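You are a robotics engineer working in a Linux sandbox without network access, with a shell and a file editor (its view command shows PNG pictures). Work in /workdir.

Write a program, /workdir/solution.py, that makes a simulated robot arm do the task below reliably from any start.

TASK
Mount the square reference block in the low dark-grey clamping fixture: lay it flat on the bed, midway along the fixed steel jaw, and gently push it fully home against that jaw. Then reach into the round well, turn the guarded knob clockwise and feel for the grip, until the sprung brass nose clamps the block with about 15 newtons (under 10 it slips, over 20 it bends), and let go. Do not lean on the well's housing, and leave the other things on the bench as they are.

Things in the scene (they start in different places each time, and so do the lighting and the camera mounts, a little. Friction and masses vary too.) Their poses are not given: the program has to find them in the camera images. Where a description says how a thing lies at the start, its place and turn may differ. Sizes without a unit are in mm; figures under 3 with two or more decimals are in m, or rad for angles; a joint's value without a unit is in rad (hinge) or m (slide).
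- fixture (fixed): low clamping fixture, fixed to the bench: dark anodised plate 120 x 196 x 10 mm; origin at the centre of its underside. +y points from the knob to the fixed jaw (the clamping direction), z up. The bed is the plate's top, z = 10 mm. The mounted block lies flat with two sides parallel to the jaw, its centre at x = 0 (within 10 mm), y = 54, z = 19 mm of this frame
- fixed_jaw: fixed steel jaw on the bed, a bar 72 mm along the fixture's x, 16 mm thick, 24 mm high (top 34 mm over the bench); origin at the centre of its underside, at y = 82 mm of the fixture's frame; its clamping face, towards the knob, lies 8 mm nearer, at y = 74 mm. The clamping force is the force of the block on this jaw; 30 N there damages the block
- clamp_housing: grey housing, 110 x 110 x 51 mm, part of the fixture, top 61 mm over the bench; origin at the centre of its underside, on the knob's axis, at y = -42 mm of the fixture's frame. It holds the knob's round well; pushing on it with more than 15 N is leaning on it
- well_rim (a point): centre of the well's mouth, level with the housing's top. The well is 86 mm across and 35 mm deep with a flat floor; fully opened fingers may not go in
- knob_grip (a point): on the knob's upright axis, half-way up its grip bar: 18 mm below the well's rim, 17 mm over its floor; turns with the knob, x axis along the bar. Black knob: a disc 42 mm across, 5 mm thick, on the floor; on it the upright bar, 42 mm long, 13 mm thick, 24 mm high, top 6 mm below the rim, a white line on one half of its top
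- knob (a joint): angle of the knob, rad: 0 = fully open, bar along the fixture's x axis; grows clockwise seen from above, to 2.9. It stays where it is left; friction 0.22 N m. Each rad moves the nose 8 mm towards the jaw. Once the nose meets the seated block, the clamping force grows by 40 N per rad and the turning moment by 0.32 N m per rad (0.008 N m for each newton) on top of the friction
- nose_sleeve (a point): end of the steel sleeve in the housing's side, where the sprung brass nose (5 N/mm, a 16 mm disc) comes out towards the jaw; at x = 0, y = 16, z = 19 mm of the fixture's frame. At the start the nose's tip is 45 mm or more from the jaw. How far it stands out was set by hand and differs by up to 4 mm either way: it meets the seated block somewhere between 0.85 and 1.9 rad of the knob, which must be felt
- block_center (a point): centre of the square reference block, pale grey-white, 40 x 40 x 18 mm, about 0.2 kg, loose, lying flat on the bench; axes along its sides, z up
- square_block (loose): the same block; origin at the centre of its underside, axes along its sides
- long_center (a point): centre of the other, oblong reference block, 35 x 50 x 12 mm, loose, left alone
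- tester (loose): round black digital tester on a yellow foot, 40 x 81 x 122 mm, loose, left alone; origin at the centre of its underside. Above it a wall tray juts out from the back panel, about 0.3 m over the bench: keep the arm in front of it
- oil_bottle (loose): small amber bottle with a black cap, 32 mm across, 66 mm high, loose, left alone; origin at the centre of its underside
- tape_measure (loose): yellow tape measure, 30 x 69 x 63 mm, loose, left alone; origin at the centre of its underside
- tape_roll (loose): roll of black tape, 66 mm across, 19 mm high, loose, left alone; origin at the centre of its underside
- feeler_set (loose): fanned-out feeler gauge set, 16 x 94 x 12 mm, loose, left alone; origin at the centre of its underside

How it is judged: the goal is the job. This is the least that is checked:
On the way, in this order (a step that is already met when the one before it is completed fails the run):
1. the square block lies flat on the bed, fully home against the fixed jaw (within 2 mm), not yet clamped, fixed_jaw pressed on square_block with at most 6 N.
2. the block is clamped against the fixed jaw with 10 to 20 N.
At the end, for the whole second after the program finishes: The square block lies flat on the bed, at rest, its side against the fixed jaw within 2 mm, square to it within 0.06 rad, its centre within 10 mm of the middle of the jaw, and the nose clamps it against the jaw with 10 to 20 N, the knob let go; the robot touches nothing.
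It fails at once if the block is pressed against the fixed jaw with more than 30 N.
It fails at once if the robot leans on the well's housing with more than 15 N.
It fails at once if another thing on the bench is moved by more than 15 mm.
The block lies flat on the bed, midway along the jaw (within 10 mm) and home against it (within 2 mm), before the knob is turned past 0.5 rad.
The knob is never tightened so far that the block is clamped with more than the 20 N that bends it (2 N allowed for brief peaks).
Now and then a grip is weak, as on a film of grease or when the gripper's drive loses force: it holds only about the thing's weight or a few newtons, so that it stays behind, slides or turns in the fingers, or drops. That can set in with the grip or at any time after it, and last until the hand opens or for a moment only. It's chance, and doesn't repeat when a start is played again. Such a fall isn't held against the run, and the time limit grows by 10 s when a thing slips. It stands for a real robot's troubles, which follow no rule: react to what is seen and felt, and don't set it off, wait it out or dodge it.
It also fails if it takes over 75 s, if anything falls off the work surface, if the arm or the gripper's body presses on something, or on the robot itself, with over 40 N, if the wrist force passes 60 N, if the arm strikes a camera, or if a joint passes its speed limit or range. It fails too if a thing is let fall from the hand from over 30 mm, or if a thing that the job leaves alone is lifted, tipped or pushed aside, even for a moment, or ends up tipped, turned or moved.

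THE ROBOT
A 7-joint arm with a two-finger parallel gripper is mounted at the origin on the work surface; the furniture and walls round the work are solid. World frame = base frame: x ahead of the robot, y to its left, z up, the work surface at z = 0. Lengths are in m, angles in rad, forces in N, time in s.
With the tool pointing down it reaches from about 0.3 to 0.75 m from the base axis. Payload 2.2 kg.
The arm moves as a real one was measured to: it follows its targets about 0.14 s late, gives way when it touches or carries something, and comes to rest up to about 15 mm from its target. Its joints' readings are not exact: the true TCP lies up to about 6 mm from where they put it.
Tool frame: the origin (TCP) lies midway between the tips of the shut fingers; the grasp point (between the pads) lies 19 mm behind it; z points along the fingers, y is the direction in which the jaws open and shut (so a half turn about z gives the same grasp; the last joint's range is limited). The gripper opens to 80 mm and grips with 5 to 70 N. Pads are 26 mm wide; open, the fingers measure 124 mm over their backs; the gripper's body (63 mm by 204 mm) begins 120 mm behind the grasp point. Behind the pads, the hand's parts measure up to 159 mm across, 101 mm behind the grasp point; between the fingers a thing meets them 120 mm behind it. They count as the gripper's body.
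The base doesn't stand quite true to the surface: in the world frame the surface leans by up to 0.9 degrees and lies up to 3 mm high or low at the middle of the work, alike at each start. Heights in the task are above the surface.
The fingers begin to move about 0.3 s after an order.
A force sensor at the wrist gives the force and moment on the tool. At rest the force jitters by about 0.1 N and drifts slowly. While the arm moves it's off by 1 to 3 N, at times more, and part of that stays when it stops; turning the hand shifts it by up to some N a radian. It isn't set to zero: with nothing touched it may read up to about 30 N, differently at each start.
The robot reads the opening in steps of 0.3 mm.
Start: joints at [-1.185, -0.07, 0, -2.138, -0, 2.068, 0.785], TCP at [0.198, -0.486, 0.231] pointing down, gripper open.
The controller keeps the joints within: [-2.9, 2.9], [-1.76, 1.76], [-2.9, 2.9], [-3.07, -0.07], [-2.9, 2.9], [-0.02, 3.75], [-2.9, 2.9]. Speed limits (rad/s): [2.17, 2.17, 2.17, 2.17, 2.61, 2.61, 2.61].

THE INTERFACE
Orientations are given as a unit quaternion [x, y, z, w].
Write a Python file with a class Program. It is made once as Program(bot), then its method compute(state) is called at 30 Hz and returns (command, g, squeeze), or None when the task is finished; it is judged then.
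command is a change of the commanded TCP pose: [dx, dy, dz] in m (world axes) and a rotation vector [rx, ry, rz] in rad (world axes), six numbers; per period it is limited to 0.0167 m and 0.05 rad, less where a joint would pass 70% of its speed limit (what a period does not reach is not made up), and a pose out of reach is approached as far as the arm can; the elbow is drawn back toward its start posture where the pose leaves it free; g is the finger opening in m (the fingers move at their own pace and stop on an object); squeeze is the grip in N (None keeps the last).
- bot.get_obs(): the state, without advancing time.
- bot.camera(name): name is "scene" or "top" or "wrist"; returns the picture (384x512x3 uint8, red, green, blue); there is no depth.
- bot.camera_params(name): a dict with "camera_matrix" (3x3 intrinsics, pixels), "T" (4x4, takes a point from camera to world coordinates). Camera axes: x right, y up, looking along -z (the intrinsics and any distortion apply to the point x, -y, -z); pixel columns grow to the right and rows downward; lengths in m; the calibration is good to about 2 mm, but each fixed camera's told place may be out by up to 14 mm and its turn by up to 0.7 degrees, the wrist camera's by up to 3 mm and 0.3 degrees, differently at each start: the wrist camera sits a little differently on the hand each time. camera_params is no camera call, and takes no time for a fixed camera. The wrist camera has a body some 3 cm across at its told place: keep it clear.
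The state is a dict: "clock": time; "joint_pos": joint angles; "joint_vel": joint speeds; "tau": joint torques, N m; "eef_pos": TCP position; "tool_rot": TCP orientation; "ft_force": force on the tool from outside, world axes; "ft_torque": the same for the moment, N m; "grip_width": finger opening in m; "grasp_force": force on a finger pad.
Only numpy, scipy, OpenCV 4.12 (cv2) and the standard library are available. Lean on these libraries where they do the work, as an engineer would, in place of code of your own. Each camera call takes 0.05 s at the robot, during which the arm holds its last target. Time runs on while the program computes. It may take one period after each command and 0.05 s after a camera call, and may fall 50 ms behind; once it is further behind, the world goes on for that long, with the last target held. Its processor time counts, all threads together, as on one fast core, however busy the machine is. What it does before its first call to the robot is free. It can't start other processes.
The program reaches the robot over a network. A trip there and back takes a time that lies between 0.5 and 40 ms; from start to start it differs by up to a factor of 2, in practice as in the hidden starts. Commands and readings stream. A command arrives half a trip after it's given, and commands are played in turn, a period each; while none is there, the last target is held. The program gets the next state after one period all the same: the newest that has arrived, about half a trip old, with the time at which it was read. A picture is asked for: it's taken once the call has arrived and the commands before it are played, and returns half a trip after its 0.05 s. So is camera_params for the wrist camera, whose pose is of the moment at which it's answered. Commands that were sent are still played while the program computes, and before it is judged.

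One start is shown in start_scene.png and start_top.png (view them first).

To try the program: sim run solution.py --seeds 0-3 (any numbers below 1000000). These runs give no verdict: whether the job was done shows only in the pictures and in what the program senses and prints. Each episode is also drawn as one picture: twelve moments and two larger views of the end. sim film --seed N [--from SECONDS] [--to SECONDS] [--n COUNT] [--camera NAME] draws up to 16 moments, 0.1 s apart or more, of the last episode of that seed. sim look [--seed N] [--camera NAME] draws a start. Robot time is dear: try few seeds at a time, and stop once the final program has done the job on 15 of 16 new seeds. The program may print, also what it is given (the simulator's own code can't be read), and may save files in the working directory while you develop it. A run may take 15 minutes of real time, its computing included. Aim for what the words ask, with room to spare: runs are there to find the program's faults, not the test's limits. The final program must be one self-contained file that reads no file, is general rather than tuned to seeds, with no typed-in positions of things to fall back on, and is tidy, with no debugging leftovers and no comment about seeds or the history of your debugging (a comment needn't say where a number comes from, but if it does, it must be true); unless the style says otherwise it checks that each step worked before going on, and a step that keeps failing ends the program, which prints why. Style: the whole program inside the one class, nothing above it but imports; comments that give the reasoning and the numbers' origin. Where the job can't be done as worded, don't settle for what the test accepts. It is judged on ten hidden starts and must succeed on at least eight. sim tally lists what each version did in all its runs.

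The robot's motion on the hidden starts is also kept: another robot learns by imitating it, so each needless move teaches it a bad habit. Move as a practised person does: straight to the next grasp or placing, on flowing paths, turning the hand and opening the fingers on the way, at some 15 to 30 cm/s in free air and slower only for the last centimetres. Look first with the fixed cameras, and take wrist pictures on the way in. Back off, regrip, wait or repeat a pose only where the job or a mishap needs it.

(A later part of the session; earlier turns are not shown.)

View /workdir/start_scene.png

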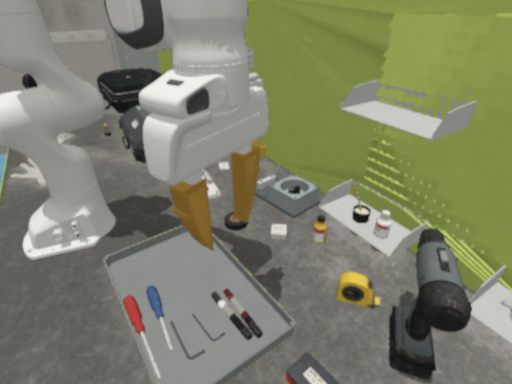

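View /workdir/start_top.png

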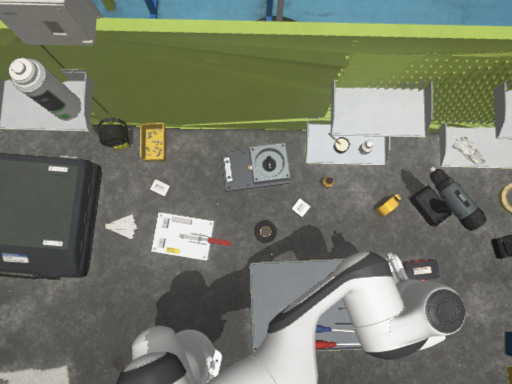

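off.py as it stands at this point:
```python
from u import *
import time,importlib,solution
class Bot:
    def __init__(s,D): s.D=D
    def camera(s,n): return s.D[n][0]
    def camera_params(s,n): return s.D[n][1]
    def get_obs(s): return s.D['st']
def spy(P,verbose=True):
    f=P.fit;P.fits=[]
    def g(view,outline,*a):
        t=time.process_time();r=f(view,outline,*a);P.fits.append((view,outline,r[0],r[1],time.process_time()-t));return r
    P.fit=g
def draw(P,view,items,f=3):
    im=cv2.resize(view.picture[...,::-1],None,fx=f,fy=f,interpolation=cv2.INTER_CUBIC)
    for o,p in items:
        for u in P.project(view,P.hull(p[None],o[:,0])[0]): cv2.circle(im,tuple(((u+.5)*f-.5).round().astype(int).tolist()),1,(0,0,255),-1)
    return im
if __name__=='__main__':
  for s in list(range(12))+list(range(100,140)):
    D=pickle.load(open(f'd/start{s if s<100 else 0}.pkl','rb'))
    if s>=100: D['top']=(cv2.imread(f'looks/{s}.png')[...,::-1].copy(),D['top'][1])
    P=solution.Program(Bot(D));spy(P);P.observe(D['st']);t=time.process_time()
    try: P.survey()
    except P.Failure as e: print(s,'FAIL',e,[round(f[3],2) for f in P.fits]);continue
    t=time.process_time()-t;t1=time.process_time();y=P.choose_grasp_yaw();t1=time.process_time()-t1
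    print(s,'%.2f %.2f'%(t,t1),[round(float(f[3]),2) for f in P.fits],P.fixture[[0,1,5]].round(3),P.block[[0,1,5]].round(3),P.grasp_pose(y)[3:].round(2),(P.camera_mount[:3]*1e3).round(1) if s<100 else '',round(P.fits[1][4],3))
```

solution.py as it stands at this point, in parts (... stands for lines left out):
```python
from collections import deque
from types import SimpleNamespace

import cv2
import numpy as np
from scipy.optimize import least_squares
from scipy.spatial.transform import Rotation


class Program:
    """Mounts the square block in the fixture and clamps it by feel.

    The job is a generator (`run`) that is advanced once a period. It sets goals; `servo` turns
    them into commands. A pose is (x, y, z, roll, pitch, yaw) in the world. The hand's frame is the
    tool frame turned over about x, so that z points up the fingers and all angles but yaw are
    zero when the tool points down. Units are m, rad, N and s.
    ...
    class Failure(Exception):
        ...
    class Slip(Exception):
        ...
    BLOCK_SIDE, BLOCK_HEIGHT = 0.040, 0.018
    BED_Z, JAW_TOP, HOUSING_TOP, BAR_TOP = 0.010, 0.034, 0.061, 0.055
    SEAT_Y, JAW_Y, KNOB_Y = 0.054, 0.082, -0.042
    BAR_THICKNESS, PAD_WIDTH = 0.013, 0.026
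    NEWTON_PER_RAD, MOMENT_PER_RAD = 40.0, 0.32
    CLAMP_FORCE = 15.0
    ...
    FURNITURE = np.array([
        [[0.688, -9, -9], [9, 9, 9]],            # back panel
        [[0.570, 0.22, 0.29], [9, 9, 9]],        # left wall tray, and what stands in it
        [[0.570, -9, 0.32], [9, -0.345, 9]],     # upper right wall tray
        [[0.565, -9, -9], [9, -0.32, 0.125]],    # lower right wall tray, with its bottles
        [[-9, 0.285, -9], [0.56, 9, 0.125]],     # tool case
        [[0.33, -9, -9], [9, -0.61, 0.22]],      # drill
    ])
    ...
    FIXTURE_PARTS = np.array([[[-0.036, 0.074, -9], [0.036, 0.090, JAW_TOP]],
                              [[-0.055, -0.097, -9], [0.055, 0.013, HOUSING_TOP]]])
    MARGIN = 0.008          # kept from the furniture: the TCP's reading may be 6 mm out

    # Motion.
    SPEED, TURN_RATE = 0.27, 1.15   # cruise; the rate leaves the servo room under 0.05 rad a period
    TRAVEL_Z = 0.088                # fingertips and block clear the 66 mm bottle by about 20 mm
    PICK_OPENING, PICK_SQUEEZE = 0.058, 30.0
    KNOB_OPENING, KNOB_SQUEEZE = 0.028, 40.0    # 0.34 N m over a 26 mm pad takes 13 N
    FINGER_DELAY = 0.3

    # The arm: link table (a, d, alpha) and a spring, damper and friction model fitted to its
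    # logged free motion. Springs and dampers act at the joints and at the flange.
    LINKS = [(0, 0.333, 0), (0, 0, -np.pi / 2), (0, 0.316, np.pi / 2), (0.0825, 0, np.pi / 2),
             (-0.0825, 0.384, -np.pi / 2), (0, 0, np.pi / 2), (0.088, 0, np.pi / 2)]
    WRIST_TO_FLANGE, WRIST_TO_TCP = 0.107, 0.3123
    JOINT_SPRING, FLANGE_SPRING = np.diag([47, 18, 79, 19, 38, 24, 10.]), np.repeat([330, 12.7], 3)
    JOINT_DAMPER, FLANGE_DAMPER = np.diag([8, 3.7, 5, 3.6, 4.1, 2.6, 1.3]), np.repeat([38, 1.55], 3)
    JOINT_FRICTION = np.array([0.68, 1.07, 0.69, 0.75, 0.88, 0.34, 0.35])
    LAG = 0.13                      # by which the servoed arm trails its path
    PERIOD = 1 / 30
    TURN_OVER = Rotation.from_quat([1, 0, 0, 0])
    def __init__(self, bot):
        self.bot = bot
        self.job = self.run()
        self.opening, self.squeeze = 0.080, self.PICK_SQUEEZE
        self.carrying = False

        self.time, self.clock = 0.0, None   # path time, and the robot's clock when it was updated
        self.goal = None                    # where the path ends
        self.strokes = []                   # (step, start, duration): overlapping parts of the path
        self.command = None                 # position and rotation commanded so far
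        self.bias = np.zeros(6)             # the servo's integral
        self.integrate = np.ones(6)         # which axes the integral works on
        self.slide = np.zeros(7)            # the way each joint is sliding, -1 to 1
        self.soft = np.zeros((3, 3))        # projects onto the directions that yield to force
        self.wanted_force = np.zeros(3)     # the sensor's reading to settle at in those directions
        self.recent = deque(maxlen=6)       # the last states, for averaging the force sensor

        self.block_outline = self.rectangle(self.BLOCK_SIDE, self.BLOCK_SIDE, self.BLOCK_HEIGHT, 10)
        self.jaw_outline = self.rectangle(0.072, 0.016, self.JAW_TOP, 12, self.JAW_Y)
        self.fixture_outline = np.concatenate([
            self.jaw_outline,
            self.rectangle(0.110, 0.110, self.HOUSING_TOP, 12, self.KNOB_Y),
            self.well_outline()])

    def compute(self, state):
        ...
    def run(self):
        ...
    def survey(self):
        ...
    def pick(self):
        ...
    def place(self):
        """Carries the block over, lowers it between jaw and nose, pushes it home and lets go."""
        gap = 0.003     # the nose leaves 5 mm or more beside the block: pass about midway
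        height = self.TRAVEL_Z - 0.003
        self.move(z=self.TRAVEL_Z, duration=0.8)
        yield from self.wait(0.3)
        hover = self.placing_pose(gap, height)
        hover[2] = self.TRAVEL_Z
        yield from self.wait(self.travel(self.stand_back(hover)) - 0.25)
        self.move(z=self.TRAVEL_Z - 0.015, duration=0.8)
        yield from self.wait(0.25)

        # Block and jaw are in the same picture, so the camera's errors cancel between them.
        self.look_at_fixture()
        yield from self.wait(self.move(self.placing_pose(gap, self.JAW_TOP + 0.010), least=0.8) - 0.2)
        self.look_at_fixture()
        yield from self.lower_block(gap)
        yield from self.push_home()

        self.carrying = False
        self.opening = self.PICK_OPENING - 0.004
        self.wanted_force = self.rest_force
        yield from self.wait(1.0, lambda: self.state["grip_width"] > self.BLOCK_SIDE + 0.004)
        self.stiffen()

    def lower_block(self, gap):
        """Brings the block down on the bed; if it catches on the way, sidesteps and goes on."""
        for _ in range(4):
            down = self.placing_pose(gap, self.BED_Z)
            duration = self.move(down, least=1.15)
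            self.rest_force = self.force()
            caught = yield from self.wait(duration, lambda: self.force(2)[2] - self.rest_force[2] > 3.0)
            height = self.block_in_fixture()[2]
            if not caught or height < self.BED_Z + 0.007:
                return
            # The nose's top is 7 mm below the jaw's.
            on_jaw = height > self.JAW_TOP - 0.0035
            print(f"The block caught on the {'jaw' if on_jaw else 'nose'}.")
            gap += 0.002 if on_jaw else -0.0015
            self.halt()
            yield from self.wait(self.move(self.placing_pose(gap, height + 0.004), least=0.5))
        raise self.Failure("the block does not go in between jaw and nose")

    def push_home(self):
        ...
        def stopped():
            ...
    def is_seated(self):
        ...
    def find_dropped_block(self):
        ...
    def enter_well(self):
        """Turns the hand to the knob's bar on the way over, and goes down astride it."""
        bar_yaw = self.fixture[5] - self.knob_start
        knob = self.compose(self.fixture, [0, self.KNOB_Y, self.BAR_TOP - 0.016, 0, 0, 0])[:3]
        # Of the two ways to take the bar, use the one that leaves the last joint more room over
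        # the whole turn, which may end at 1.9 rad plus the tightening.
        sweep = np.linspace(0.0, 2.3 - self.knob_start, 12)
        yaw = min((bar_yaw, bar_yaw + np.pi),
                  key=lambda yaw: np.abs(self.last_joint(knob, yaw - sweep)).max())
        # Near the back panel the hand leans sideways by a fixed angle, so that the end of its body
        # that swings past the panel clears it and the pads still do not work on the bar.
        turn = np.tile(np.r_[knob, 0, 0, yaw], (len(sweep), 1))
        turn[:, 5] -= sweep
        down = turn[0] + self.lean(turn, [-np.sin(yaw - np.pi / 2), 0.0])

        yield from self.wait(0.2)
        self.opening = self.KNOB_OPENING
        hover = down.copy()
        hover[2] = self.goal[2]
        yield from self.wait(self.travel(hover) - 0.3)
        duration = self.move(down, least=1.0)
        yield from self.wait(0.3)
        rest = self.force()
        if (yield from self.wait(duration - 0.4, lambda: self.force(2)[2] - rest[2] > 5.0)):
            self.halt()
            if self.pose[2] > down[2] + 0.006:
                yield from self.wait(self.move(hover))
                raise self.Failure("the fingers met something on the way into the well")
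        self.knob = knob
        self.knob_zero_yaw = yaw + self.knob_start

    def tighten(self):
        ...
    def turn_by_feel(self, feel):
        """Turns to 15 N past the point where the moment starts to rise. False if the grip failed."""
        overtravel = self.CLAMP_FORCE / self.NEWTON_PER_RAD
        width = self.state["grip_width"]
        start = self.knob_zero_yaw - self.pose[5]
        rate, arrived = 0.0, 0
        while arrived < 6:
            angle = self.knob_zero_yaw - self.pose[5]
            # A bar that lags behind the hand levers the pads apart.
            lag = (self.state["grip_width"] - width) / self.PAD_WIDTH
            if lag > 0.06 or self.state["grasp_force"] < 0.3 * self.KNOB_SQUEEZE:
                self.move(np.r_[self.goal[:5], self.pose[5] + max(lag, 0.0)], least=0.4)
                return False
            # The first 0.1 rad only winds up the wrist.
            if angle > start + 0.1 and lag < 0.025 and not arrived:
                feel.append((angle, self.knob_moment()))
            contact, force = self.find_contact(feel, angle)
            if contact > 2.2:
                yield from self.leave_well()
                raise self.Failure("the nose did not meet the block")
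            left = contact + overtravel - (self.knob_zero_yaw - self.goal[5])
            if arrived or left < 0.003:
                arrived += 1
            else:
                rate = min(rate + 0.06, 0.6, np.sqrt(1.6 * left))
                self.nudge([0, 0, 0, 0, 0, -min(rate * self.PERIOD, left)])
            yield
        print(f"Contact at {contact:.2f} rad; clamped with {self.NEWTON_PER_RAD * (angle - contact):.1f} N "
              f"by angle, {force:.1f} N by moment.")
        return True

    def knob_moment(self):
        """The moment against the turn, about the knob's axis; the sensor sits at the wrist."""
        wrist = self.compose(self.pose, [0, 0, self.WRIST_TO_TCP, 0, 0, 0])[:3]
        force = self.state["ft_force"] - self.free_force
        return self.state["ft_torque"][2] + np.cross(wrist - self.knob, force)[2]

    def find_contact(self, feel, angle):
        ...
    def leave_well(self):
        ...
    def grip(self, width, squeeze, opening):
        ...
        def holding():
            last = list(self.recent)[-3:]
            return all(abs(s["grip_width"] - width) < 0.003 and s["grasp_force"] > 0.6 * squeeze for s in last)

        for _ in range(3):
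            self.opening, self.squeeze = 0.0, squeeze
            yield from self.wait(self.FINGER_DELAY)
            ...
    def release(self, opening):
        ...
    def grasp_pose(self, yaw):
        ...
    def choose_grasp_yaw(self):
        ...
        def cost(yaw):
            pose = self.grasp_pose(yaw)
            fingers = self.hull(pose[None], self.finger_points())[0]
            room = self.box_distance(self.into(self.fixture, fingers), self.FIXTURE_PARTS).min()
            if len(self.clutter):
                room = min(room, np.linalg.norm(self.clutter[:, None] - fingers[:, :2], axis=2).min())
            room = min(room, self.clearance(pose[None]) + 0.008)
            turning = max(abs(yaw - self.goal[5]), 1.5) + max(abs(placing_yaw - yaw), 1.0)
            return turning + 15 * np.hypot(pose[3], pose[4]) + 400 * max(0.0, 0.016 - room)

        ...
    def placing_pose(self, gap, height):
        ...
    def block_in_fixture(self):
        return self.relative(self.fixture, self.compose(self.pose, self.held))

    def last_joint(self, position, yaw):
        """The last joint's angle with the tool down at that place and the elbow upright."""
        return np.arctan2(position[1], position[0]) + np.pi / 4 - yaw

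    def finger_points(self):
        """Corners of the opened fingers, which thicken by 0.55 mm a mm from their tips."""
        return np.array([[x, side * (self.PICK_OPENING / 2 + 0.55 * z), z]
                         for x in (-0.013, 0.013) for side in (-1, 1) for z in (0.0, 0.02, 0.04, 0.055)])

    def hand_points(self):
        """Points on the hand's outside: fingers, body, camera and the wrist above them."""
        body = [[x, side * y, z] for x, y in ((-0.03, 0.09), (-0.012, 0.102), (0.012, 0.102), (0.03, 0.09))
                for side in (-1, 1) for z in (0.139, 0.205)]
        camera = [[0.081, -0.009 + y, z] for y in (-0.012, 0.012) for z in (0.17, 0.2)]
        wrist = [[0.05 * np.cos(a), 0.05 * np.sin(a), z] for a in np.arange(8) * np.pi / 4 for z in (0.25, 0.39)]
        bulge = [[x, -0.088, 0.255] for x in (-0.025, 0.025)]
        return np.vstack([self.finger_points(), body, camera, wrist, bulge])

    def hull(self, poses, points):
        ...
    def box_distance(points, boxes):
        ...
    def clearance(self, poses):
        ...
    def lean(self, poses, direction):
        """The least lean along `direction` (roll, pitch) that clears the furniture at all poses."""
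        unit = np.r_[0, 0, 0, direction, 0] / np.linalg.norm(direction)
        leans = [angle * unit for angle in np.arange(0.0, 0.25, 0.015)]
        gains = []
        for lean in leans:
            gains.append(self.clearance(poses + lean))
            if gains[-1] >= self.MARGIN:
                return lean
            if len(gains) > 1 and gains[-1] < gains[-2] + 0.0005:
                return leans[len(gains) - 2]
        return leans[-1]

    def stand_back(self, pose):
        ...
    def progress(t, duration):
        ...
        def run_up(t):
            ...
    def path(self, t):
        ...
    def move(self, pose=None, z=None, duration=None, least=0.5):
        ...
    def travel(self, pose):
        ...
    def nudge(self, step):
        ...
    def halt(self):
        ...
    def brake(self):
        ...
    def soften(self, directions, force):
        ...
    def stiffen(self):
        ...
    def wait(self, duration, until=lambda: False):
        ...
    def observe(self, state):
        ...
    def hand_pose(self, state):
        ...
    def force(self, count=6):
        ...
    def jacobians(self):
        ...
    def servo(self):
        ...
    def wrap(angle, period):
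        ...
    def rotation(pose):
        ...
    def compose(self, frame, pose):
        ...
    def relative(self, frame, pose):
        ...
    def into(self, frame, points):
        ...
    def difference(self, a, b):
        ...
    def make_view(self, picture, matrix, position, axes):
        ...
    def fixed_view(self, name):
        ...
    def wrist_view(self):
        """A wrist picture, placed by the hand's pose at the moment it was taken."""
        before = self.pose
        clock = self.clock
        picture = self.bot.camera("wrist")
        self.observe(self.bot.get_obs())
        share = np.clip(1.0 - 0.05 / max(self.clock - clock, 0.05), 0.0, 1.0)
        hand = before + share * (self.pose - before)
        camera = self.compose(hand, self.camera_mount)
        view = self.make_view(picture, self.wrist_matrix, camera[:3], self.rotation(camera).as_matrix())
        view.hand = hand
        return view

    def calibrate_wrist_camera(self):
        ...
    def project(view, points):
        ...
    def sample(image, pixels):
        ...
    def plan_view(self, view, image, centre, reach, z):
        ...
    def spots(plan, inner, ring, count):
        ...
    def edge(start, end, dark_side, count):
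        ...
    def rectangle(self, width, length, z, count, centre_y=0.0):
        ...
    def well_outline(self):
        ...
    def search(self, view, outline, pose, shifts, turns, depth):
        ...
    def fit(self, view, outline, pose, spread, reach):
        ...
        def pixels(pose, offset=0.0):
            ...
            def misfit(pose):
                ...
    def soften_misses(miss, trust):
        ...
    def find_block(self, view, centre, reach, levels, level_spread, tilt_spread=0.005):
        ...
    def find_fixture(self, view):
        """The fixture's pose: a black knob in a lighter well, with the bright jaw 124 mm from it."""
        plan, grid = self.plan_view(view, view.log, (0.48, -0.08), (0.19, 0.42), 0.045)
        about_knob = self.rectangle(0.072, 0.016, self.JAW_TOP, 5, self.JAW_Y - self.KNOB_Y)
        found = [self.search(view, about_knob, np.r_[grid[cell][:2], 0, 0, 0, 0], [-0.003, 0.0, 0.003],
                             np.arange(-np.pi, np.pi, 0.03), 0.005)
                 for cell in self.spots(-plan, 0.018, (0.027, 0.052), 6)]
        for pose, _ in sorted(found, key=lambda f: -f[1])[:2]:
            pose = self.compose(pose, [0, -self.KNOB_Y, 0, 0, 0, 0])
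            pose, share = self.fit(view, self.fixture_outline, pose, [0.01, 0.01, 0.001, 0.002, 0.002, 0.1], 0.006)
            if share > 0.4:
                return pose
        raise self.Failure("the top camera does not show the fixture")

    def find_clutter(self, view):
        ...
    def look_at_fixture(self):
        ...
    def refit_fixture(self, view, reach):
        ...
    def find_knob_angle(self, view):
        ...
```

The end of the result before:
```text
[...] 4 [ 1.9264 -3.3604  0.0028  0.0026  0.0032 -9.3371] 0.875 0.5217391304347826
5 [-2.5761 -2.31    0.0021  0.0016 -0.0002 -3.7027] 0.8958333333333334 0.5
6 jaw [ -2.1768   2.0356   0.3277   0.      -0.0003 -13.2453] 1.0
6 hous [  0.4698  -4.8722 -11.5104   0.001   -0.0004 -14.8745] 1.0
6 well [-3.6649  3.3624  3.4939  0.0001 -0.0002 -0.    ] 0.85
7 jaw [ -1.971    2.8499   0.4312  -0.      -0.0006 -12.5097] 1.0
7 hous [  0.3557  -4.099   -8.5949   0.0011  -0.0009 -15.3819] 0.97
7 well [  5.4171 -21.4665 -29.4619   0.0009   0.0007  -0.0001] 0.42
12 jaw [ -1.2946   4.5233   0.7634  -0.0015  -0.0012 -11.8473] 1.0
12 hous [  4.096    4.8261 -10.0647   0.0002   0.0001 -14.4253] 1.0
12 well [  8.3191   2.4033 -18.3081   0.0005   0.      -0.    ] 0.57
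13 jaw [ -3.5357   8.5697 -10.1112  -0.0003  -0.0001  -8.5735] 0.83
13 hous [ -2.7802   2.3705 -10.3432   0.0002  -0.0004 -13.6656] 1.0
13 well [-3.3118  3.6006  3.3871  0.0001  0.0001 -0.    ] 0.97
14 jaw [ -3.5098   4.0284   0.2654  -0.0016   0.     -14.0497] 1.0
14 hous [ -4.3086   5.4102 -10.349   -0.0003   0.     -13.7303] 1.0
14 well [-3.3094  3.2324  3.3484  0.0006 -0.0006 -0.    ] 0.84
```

```bash
cd /workdir; cat > t3.py <<'E'
from off import *
D=pickle.load(open('d/start11.pkl','rb'));P=solution.Program(Bot(D));spy(P);P.observe(D['st']);P.survey()
log,pics=pickle.load(open('d/e473377.pkl','rb'));ims=[]
def view(st,im):
    h=P.hand_pose(st);c=P.compose(h,P.camera_mount);return P.make_view(im,P.wrist_matrix,c[:3],P.rotation(c).as_matrix())
F=np.array([ 0.4925,-0.0725,-0.002,0,0,-0.29 ])
for i in (6,7,12,13,14):
    v=view(pics[i][3],pics[i][0])
    for n,oo in [('jaw',P.jaw_outline)]+[('hous%g'%w,P.rectangle(w,w,.061,12,-.042)) for w in(.104,.106)]+[('well',P.well_outline())]:
        p,sh=P.fit(v,oo,F,[.01,.01,.01,1e-4,1e-4,.1 if n!='well' else 1e-4],.004);print(i,n,(P.relative(F,p)*1e3).round(1),round(sh,2))
E
OMP_NUM_THREADS=1 python3 t3.py
```

```text
6 jaw [ 0.4 -0.9  0.3  0.  -0.  -0.3] 1.0
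6 hous0.104 [-0.4 -0.9  3.9  0.  -0.  -1.9] 1.0
6 hous0.106 [ 0.8 -3.2 -1.3  0.  -0.  -1.8] 1.0
6 well [-0.5  0.4  3.4  0.  -0.   0. ] 0.85
7 jaw [ 0.6 -0.   0.4 -0.  -0.   0.1] 1.0
7 hous0.104 [-0.2 -0.1  3.3  0.  -0.  -2.3] 0.97
7 hous0.106 [ 0.9 -2.4 -0.7  0.  -0.  -2.3] 0.97
7 well [-0.4  0.8  2.3  0.  -0.   0. ] 0.57
12 jaw [ 1.3  1.7  0.7 -0.  -0.   0.9] 1.0
12 hous0.104 [-0.3 -0.2  3.2  0.   0.  -1.5] 1.0
12 hous0.106 [ 2.   0.5 -1.2  0.  -0.  -1.4] 1.0
12 well [-0.6  0.2  2.   0.   0.   0. ] 0.68
13 jaw [ -1.1   5.7 -10.3  -0.   -0.    4. ] 0.83
13 hous0.104 [-0.6 -0.3  3.   0.  -0.  -0.7] 1.0
13 hous0.106 [-0.4 -0.4 -1.5  0.  -0.  -0.6] 1.0
13 well [-0.2  0.7  3.2  0.   0.   0. ] 0.97
14 jaw [-0.9  1.1  0.3 -0.   0.  -1.1] 1.0
14 hous0.104 [-0.9 -0.2  3.  -0.   0.  -0.6] 1.0
14 hous0.106 [-1.2  0.7 -1.5 -0.   0.  -0.6] 1.0
14 well [-0.2  0.4  3.4  0.  -0.   0. ] 0.81
```

```bash
cd /workdir; python3 - <<'E'
s=open('solution.py').read()
def rep(a,b):
    global s
    assert s.count(a)==1,(a,s.count(a));s=s.replace(a,b)
rep('''        self.jaw_outline = self.rectangle(0.072, 0.016, self.JAW_TOP''','''        self.jaw_outline = self.rectangle(0.0712, 0.0152, self.JAW_TOP''')
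rep('self.rectangle(0.110, 0.110,','self.rectangle(0.104, 0.104,')
rep('''np.arange(-np.pi, np.pi, 0.03), 0.005)
                 for cell in self.spots(-plan, 0.018, (0.027, 0.052), 6)]
        for pose, _ in sorted(found, key=lambda f: -f[1])[:2]:''','''np.arange(-np.pi, np.pi, 0.04), 0.005)
                 for cell in self.spots(-plan, 0.018, (0.027, 0.052), 12)]
        for pose, _ in sorted(found, key=lambda f: -f[1])[:5]:''')
rep('if share > 0.4:','if share > 0.55:')
rep('1.0 - 0.05 / max(self.clock - clock, 0.05)','1.0 - 0.045 / max(self.clock - clock, 0.045)')
rep('0.058, 30.0','0.056, 30.0')
rep('def finger_points(self):','def finger_points(self, opening):')
rep('side * (self.PICK_OPENING / 2 + 0.55 * z)','side * (opening / 2 + 0.55 * z)')
rep('self.hull(pose[None], self.finger_points())','self.hull(pose[None], self.finger_points(self.PICK_OPENING))')
rep('[self.finger_points(), body','[self.finger_points(self.BLOCK_SIDE + 0.004), body')
rep('np.arange(0.0, 0.25, 0.015)','np.arange(0.0, 0.19, 0.015)')
open('solution.py','w').write(s)
E
cat > harness.py <<'E'

import pickle as _pk
class Program(Base):
    def __init__(s,bot):
        super().__init__(bot);s.L=[];s.fits=[];s.ev=[];s.feel=None
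    def phase(s):
        g=s.job;n=[]
        while g is not None and g.gi_frame: n.append(g.gi_code.co_name);g=g.gi_yieldfrom
        return '/'.join(n[1:])
    def fit(s,view,outline,pose,spread,reach):
        r=super().fit(view,outline,pose,spread,reach)
        s.fits.append(dict(t=s.clock,pic=view.picture,cam=(view.matrix,view.position,view.axes),hand=getattr(view,'hand',None),outline=outline,prior=np.array(pose),pose=r[0],share=r[1],phase=s.phase()));return r
    def find_contact(s,feel,angle):
        r=super().find_contact(feel,angle);s.feel=feel;s.ev.append((angle,*r));return r
    def compute(s,st):
        try: r=super().compute(st)
        except Exception:
            import traceback;traceback.print_exc();r=None
        s.L.append(dict(st=st,pose=s.pose.copy(),ref=s.path(s.time-s.LAG),bias=s.bias.copy(),phase=s.phase(),out=r))
        if r is None:
            i='%06d'%(abs(s.L[0]['st']['ft_force'][0])*1e8%1e6)
            _pk.dump(dict(L=s.L,fits=s.fits,ev=s.ev,feel=s.feel,v={k:getattr(s,k,None) for k in('fixture','held','block','knob','knob_start','knob_zero_yaw','camera_mount','free_force','rest_force')}),open(f'/workdir/d/r{i}.pkl','wb'));print('id',i)
        return r
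E
cat > go.sh <<'E'
#!/bin/bash
cd /workdir; (sed 's/^class Program:/class Base:/' solution.py; cat harness.py $2) > dev.py
sim run dev.py --seeds $1 > last.txt; grep -v -E "^    id |drawn" last.txt
python3 - <<'P'
import re,os
for blk in re.split(r'\n(?=seed \d+:)','\n'+open('last.txt').read()):
    m=re.match(r'seed (\d+):.*?\n    id (\d+)',blk,re.S)
    if m: os.rename(f'd/r{m[2]}.pkl',f'd/run{m[1]}.pkl')
P
grep drawn last.txt | tail -1
E
chmod +x go.sh; OMP_NUM_THREADS=1 python3 off.py | cut -c1-150 | awk '{print $1,$2,$4,$5,$6,$7,$(NF-4),$(NF-3),$(NF-2),$(NF-1)}' | column -c 200; ./go.sh 0,11
```

```text
seed 0: ran (20.71 s, 0.35 s of it while the program computed)
  peaks (forces smoothed over 0.04 s; joint_speed as a share of its limit): {'wrist_N': 3.57, 'joint_speed': 0.5}
  printed:
    Contact at 1.19 rad; clamped with 14.5 N by angle, 13.0 N by moment.
seed 11: ran (14.84 s, 0.35 s of it while the program computed)
  peaks (forces smoothed over 0.04 s; joint_speed as a share of its limit): {'wrist_N': 10.62, 'joint_speed': 0.56}
  printed:
    The block caught on the nose.
    The block caught on the nose.
    The block caught on the nose.
    The block caught on the nose.
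    Stopped: the block does not go in between jaw and nose.
2 run
seed 11 drawn, picture: /workdir/pics/film_28_11.png
bash: column: command not found
```

```bash
cd /workdir; cat > an.py <<'E'
from off import *
import sys
def load(s): return pickle.load(open(f'd/run{s}.pkl','rb'))
P=solution.Program(None)
def phases(D):
    last=None
    for l in D['L']:
        if l['phase']!=last: last=l['phase'];print('%.2f'%l['st']['clock'],last,l['pose'].round(4))
def fits(D,show=None,fn='pics/m.png'):
    ims={}
    for f in D['fits']:
        print('%.2f'%f['t'],f['phase'],len(f['outline']),f['pose'].round(4),'share %.2f'%f['share'],'rel',P.relative(f['hand'],f['pose']).round(4) if f['hand'] is not None and len(f['outline'])==40 else '')
        if f['hand'] is not None: ims.setdefault(f['t'],[P.make_view(f['pic'],*f['cam']),[]])[1].append((f['outline'],f['pose']))
    o=[draw(P,v,it,2)[100:,212:812] for v,it in ims.values()][:6]
    while len(o)%3: o.append(o[0]*0)
    cv2.imwrite(fn,np.vstack([np.hstack(o[i:i+3]) for i in range(0,len(o),3)]))
def curves(D,t0=0,t1=99):
    L=[l for l in D['L'] if t0<=l['st']['clock']<=t1];t=np.array([l['st']['clock'] for l in L]);G=lambda k:np.array([l['st'][k] for l in L]);A=lambda k:np.array([l[k] for l in L])
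    sp=np.linalg.norm(np.gradient(A('pose')[:,:3],t+np.arange(len(t))*1e-6,axis=0),axis=1)
    plot([('z,speed',t,np.c_[A('pose')[:,2],sp]),('err',t,(A('pose')-A('ref'))[:,:3]*1e3),('rot err',t,(A('pose')-A('ref'))[:,3:]),('bias',t,A('bias')[:,:3]*1e3),('F',t,G('ft_force')-D['L'][0]['st']['ft_force']),('Mz',t,G('ft_torque')[:,2]),('w,gf',t,np.c_[G('grip_width')*1e3,G('grasp_force')])],H=200)
if __name__=='__main__':
    D=load(sys.argv[1]);phases(D);fits(D);print(D['v']['knob_start']);curves(D,*map(float,sys.argv[2:]))
E
python3 an.py 0; cp pics/m.png pics/m0.png; cp pics/p.png pics/p0.png; python3 an.py 11
```

View /workdir/pics/m.png

View /workdir/pics/p0.png

```text
0.00  [ 0.1976 -0.4864  0.2313 -0.     -0.0003 -1.185 ]
0.53 pick/wait [ 0.1976 -0.4864  0.2313 -0.     -0.0003 -1.185 ]
3.58 pick/grip/wait [ 0.4829 -0.3019  0.0093  0.0028  0.0007 -0.3895]
4.22 place/wait [ 0.4823 -0.3023  0.0045 -0.0027  0.002  -0.3843]
7.33 place/lower_block/wait [ 0.522  -0.0767  0.0517  0.0036  0.0002  1.2679]
8.60 place/push_home/wait [ 0.528  -0.0766  0.017   0.0049  0.0035  1.2725]
10.53 place/wait [ 0.5298 -0.0742  0.0155  0.0011  0.0071  1.2723]
11.00 is_seated/wait [ 0.5315 -0.0736  0.0164 -0.0005  0.0033  1.2726]
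11.20 enter_well/wait [ 0.5315 -0.0722  0.0197  0.0049  0.0036  1.2723]
14.10 tighten/grip/wait [ 0.4947 -0.1648  0.0418 -0.0013 -0.001   2.8157]
14.73 tighten/turn_by_feel [ 0.4946 -0.1657  0.0408 -0.0008 -0.0005  2.8209]
17.97 leave_well/release/wait [ 0.4948 -0.1657  0.0409 -0.0004  0.0002  1.2854]
18.43 leave_well/wait [ 0.4948 -0.1657  0.0409 -0.0004  0.0002  1.2736]
19.37  [ 0.493  -0.1655  0.0947  0.0002 -0.0029  1.2724]
0.00  64 [ 0.1954 -0.4863  0.2329  0.001   0.0005 -1.1831] share 1.00 rel 
0.00  128 [ 0.5092 -0.1267  0.0013  0.0003 -0.0005 -0.2988] share 0.69 rel 
0.00  40 [ 0.4878 -0.2964  0.0001 -0.0004  0.0001  1.1799] share 1.00 rel 
2.58  40 [ 0.4831 -0.3018  0.0004  0.0021  0.0001  1.1853] share 0.75 rel [ 0.0001 -0.0029 -0.0853  0.0017  0.0031  1.5869]
2.58  40 [ 0.551  -0.3665  0.0001  0.     -0.      0.0552] share 0.25 rel [ 0.0879 -0.0359 -0.0854 -0.0029  0.0008  0.4568]
6.71  128 [ 0.5063 -0.1252  0.0009  0.0018  0.0027 -0.3025] share 0.73 rel 
6.71  40 [ 0.5181 -0.0814  0.081  -0.0018 -0.0063  1.2578] share 0.59 rel [-0.0021  0.0056 -0.0064  0.0001 -0.0079  0.0002]
7.43  128 [ 0.5071 -0.1255  0.0012  0.0016  0.0028 -0.2975] share 0.65 rel 
7.43  40 [ 0.5144 -0.0771  0.0462  0.0042 -0.0058  1.2671] share 0.64 rel [-0.0021  0.007  -0.0062  0.     -0.006   0.0001]
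11.30  128 [ 0.5068 -0.1255  0.0009  0.0032  0.0031 -0.2997] share 0.57 rel 
11.30  40 [ 0.5291 -0.0763  0.0103  0.0018  0.0017 -0.2992] share 0.74 rel [-0.0051  0.0019 -0.0086  0.0051 -0.0003 -1.5725]
0.020000000000000184
0.00  [ 0.1976 -0.4864  0.2313 -0.     -0.0003 -1.185 ]
0.57 pick/wait [ 0.1976 -0.4864  0.2313 -0.     -0.0003 -1.185 ]
4.88 pick/grip/wait [ 0.4011  0.1911  0.0074  0.0006  0.0059 -0.4696]
5.51 place/wait [ 0.4022  0.1897  0.0034 -0.0027 -0.0016 -0.4712]
8.66 place/lower_block/wait [ 0.5057 -0.0229  0.0541  0.0011 -0.0106  1.2755]
13.51  [ 0.504  -0.0237  0.0163 -0.0001 -0.0442  1.279 ]
0.00  64 [ 0.1949 -0.4858  0.2309 -0.0006  0.0003 -1.186 ] share 1.00 rel 
0.00  128 [ 0.4933 -0.0669  0.0008 -0.0001 -0.0004 -0.2797] share 0.80 rel 
0.00  40 [ 0.3824  0.1884  0.0001 -0.     -0.0005  1.1089] share 1.00 rel 
3.88  40 [ 0.4016  0.1904 -0.0011 -0.0001  0.      1.1018] share 1.00 rel [ 0.0161  0.0156 -0.086  -0.0049 -0.0003  1.5681]
8.06  128 [ 0.4925 -0.0717  0.      0.0136 -0.0008 -0.2936] share 0.91 rel 
8.06  40 [ 0.5071 -0.0125  0.0801  0.0007  0.0056  1.2721] share 1.00 rel [ 0.0009 -0.0009 -0.0056 -0.0002  0.0032 -0.0002]
8.74  128 [ 0.4931 -0.0718 -0.      0.0143 -0.0013 -0.2907] share 0.81 rel 
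8.74  40 [ 0.5101 -0.0158  0.0635  0.0011  0.0202  1.2762] share 0.79 rel [ 0.0075 -0.0024  0.008  -0.0004  0.0293 -0.0001]
-0.009999999999999842
```

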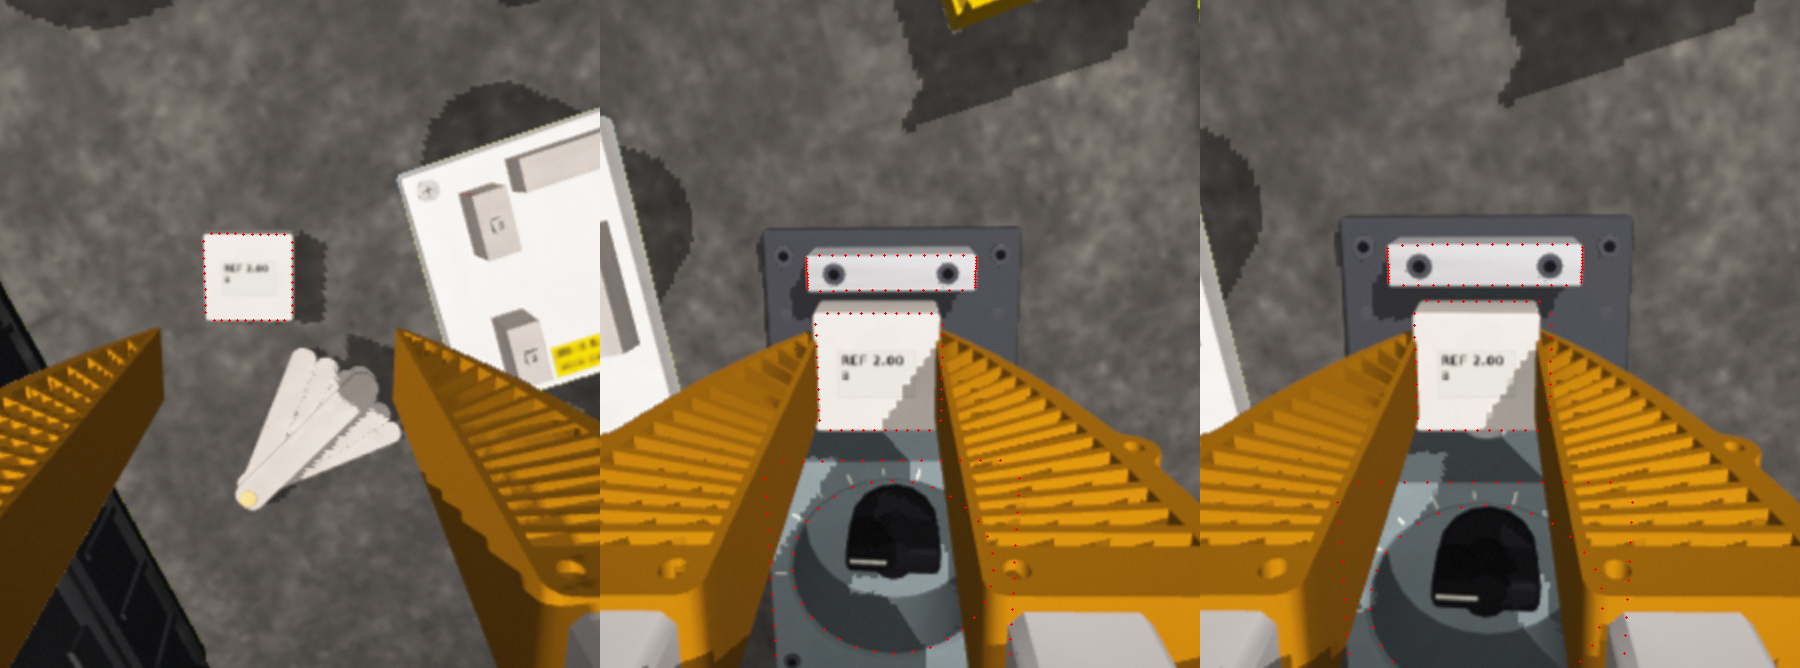

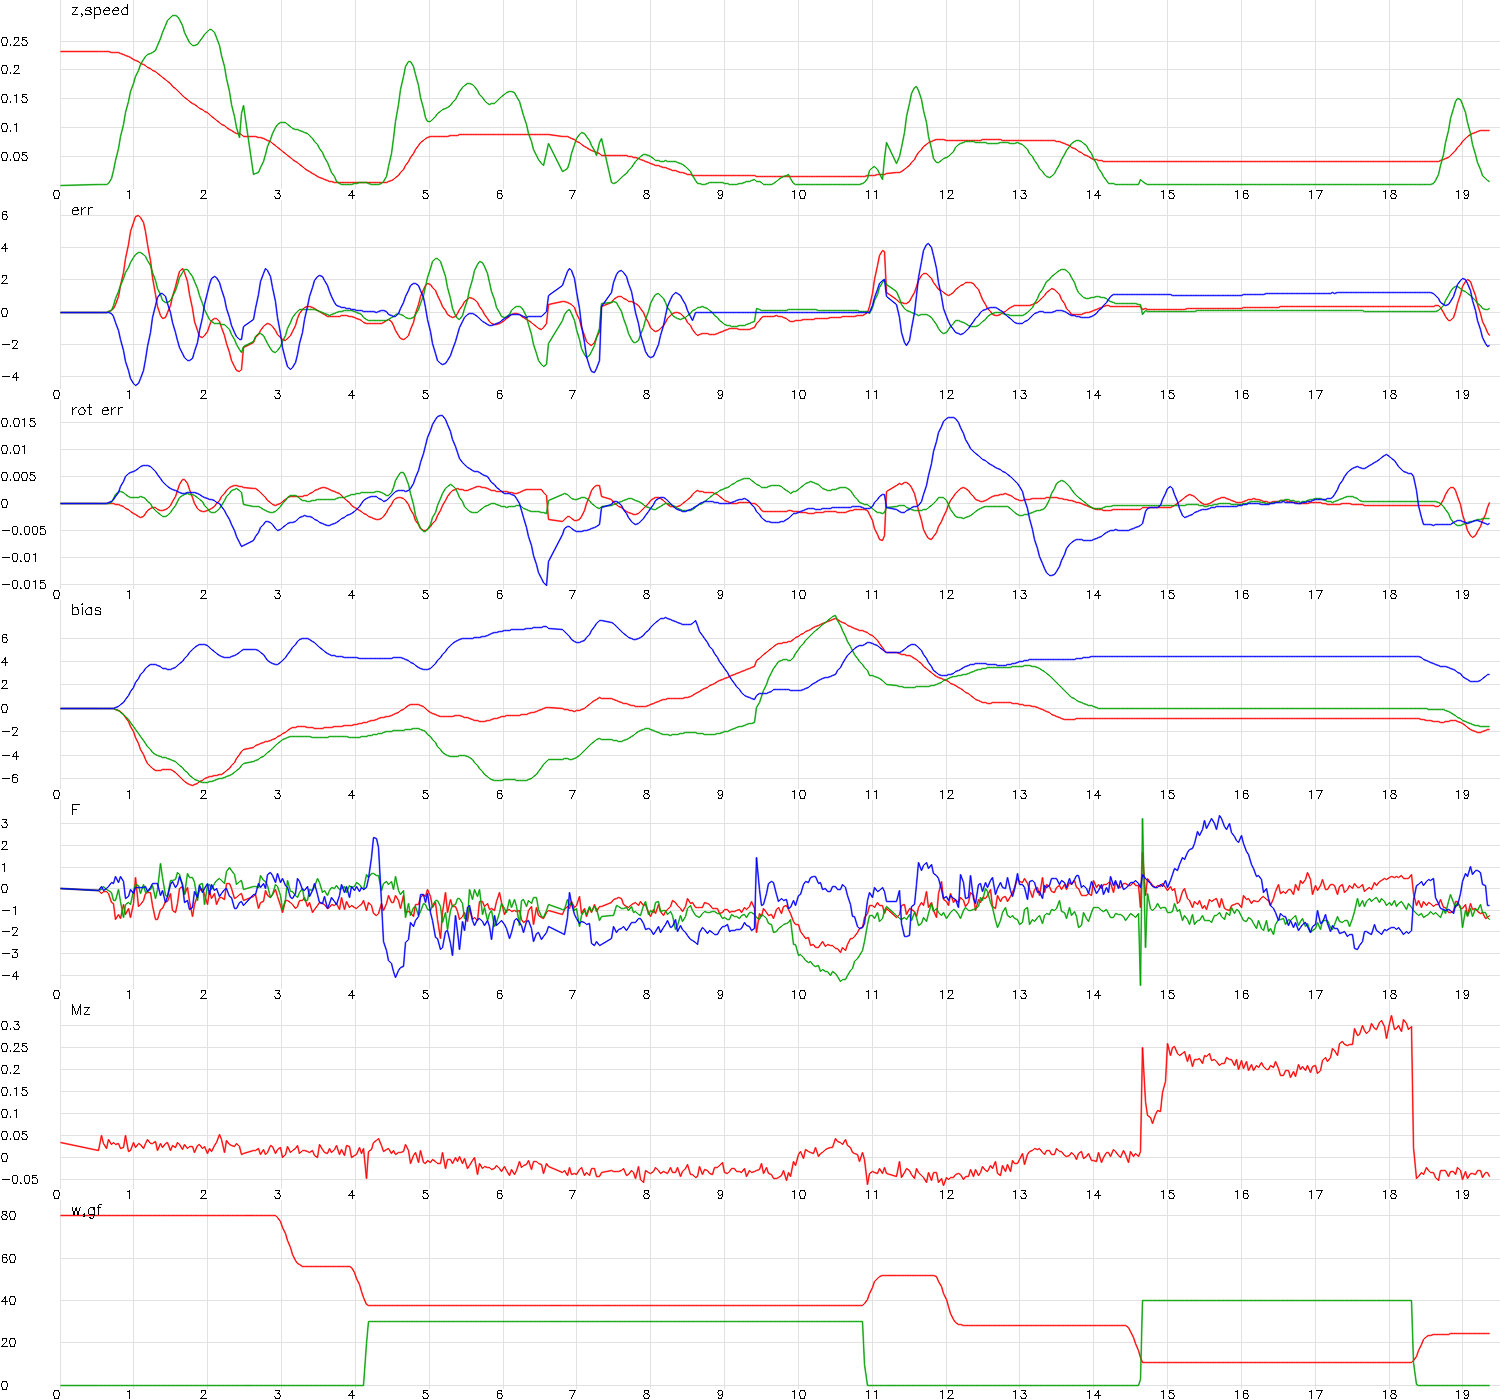

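View /workdir/pics/m0.png

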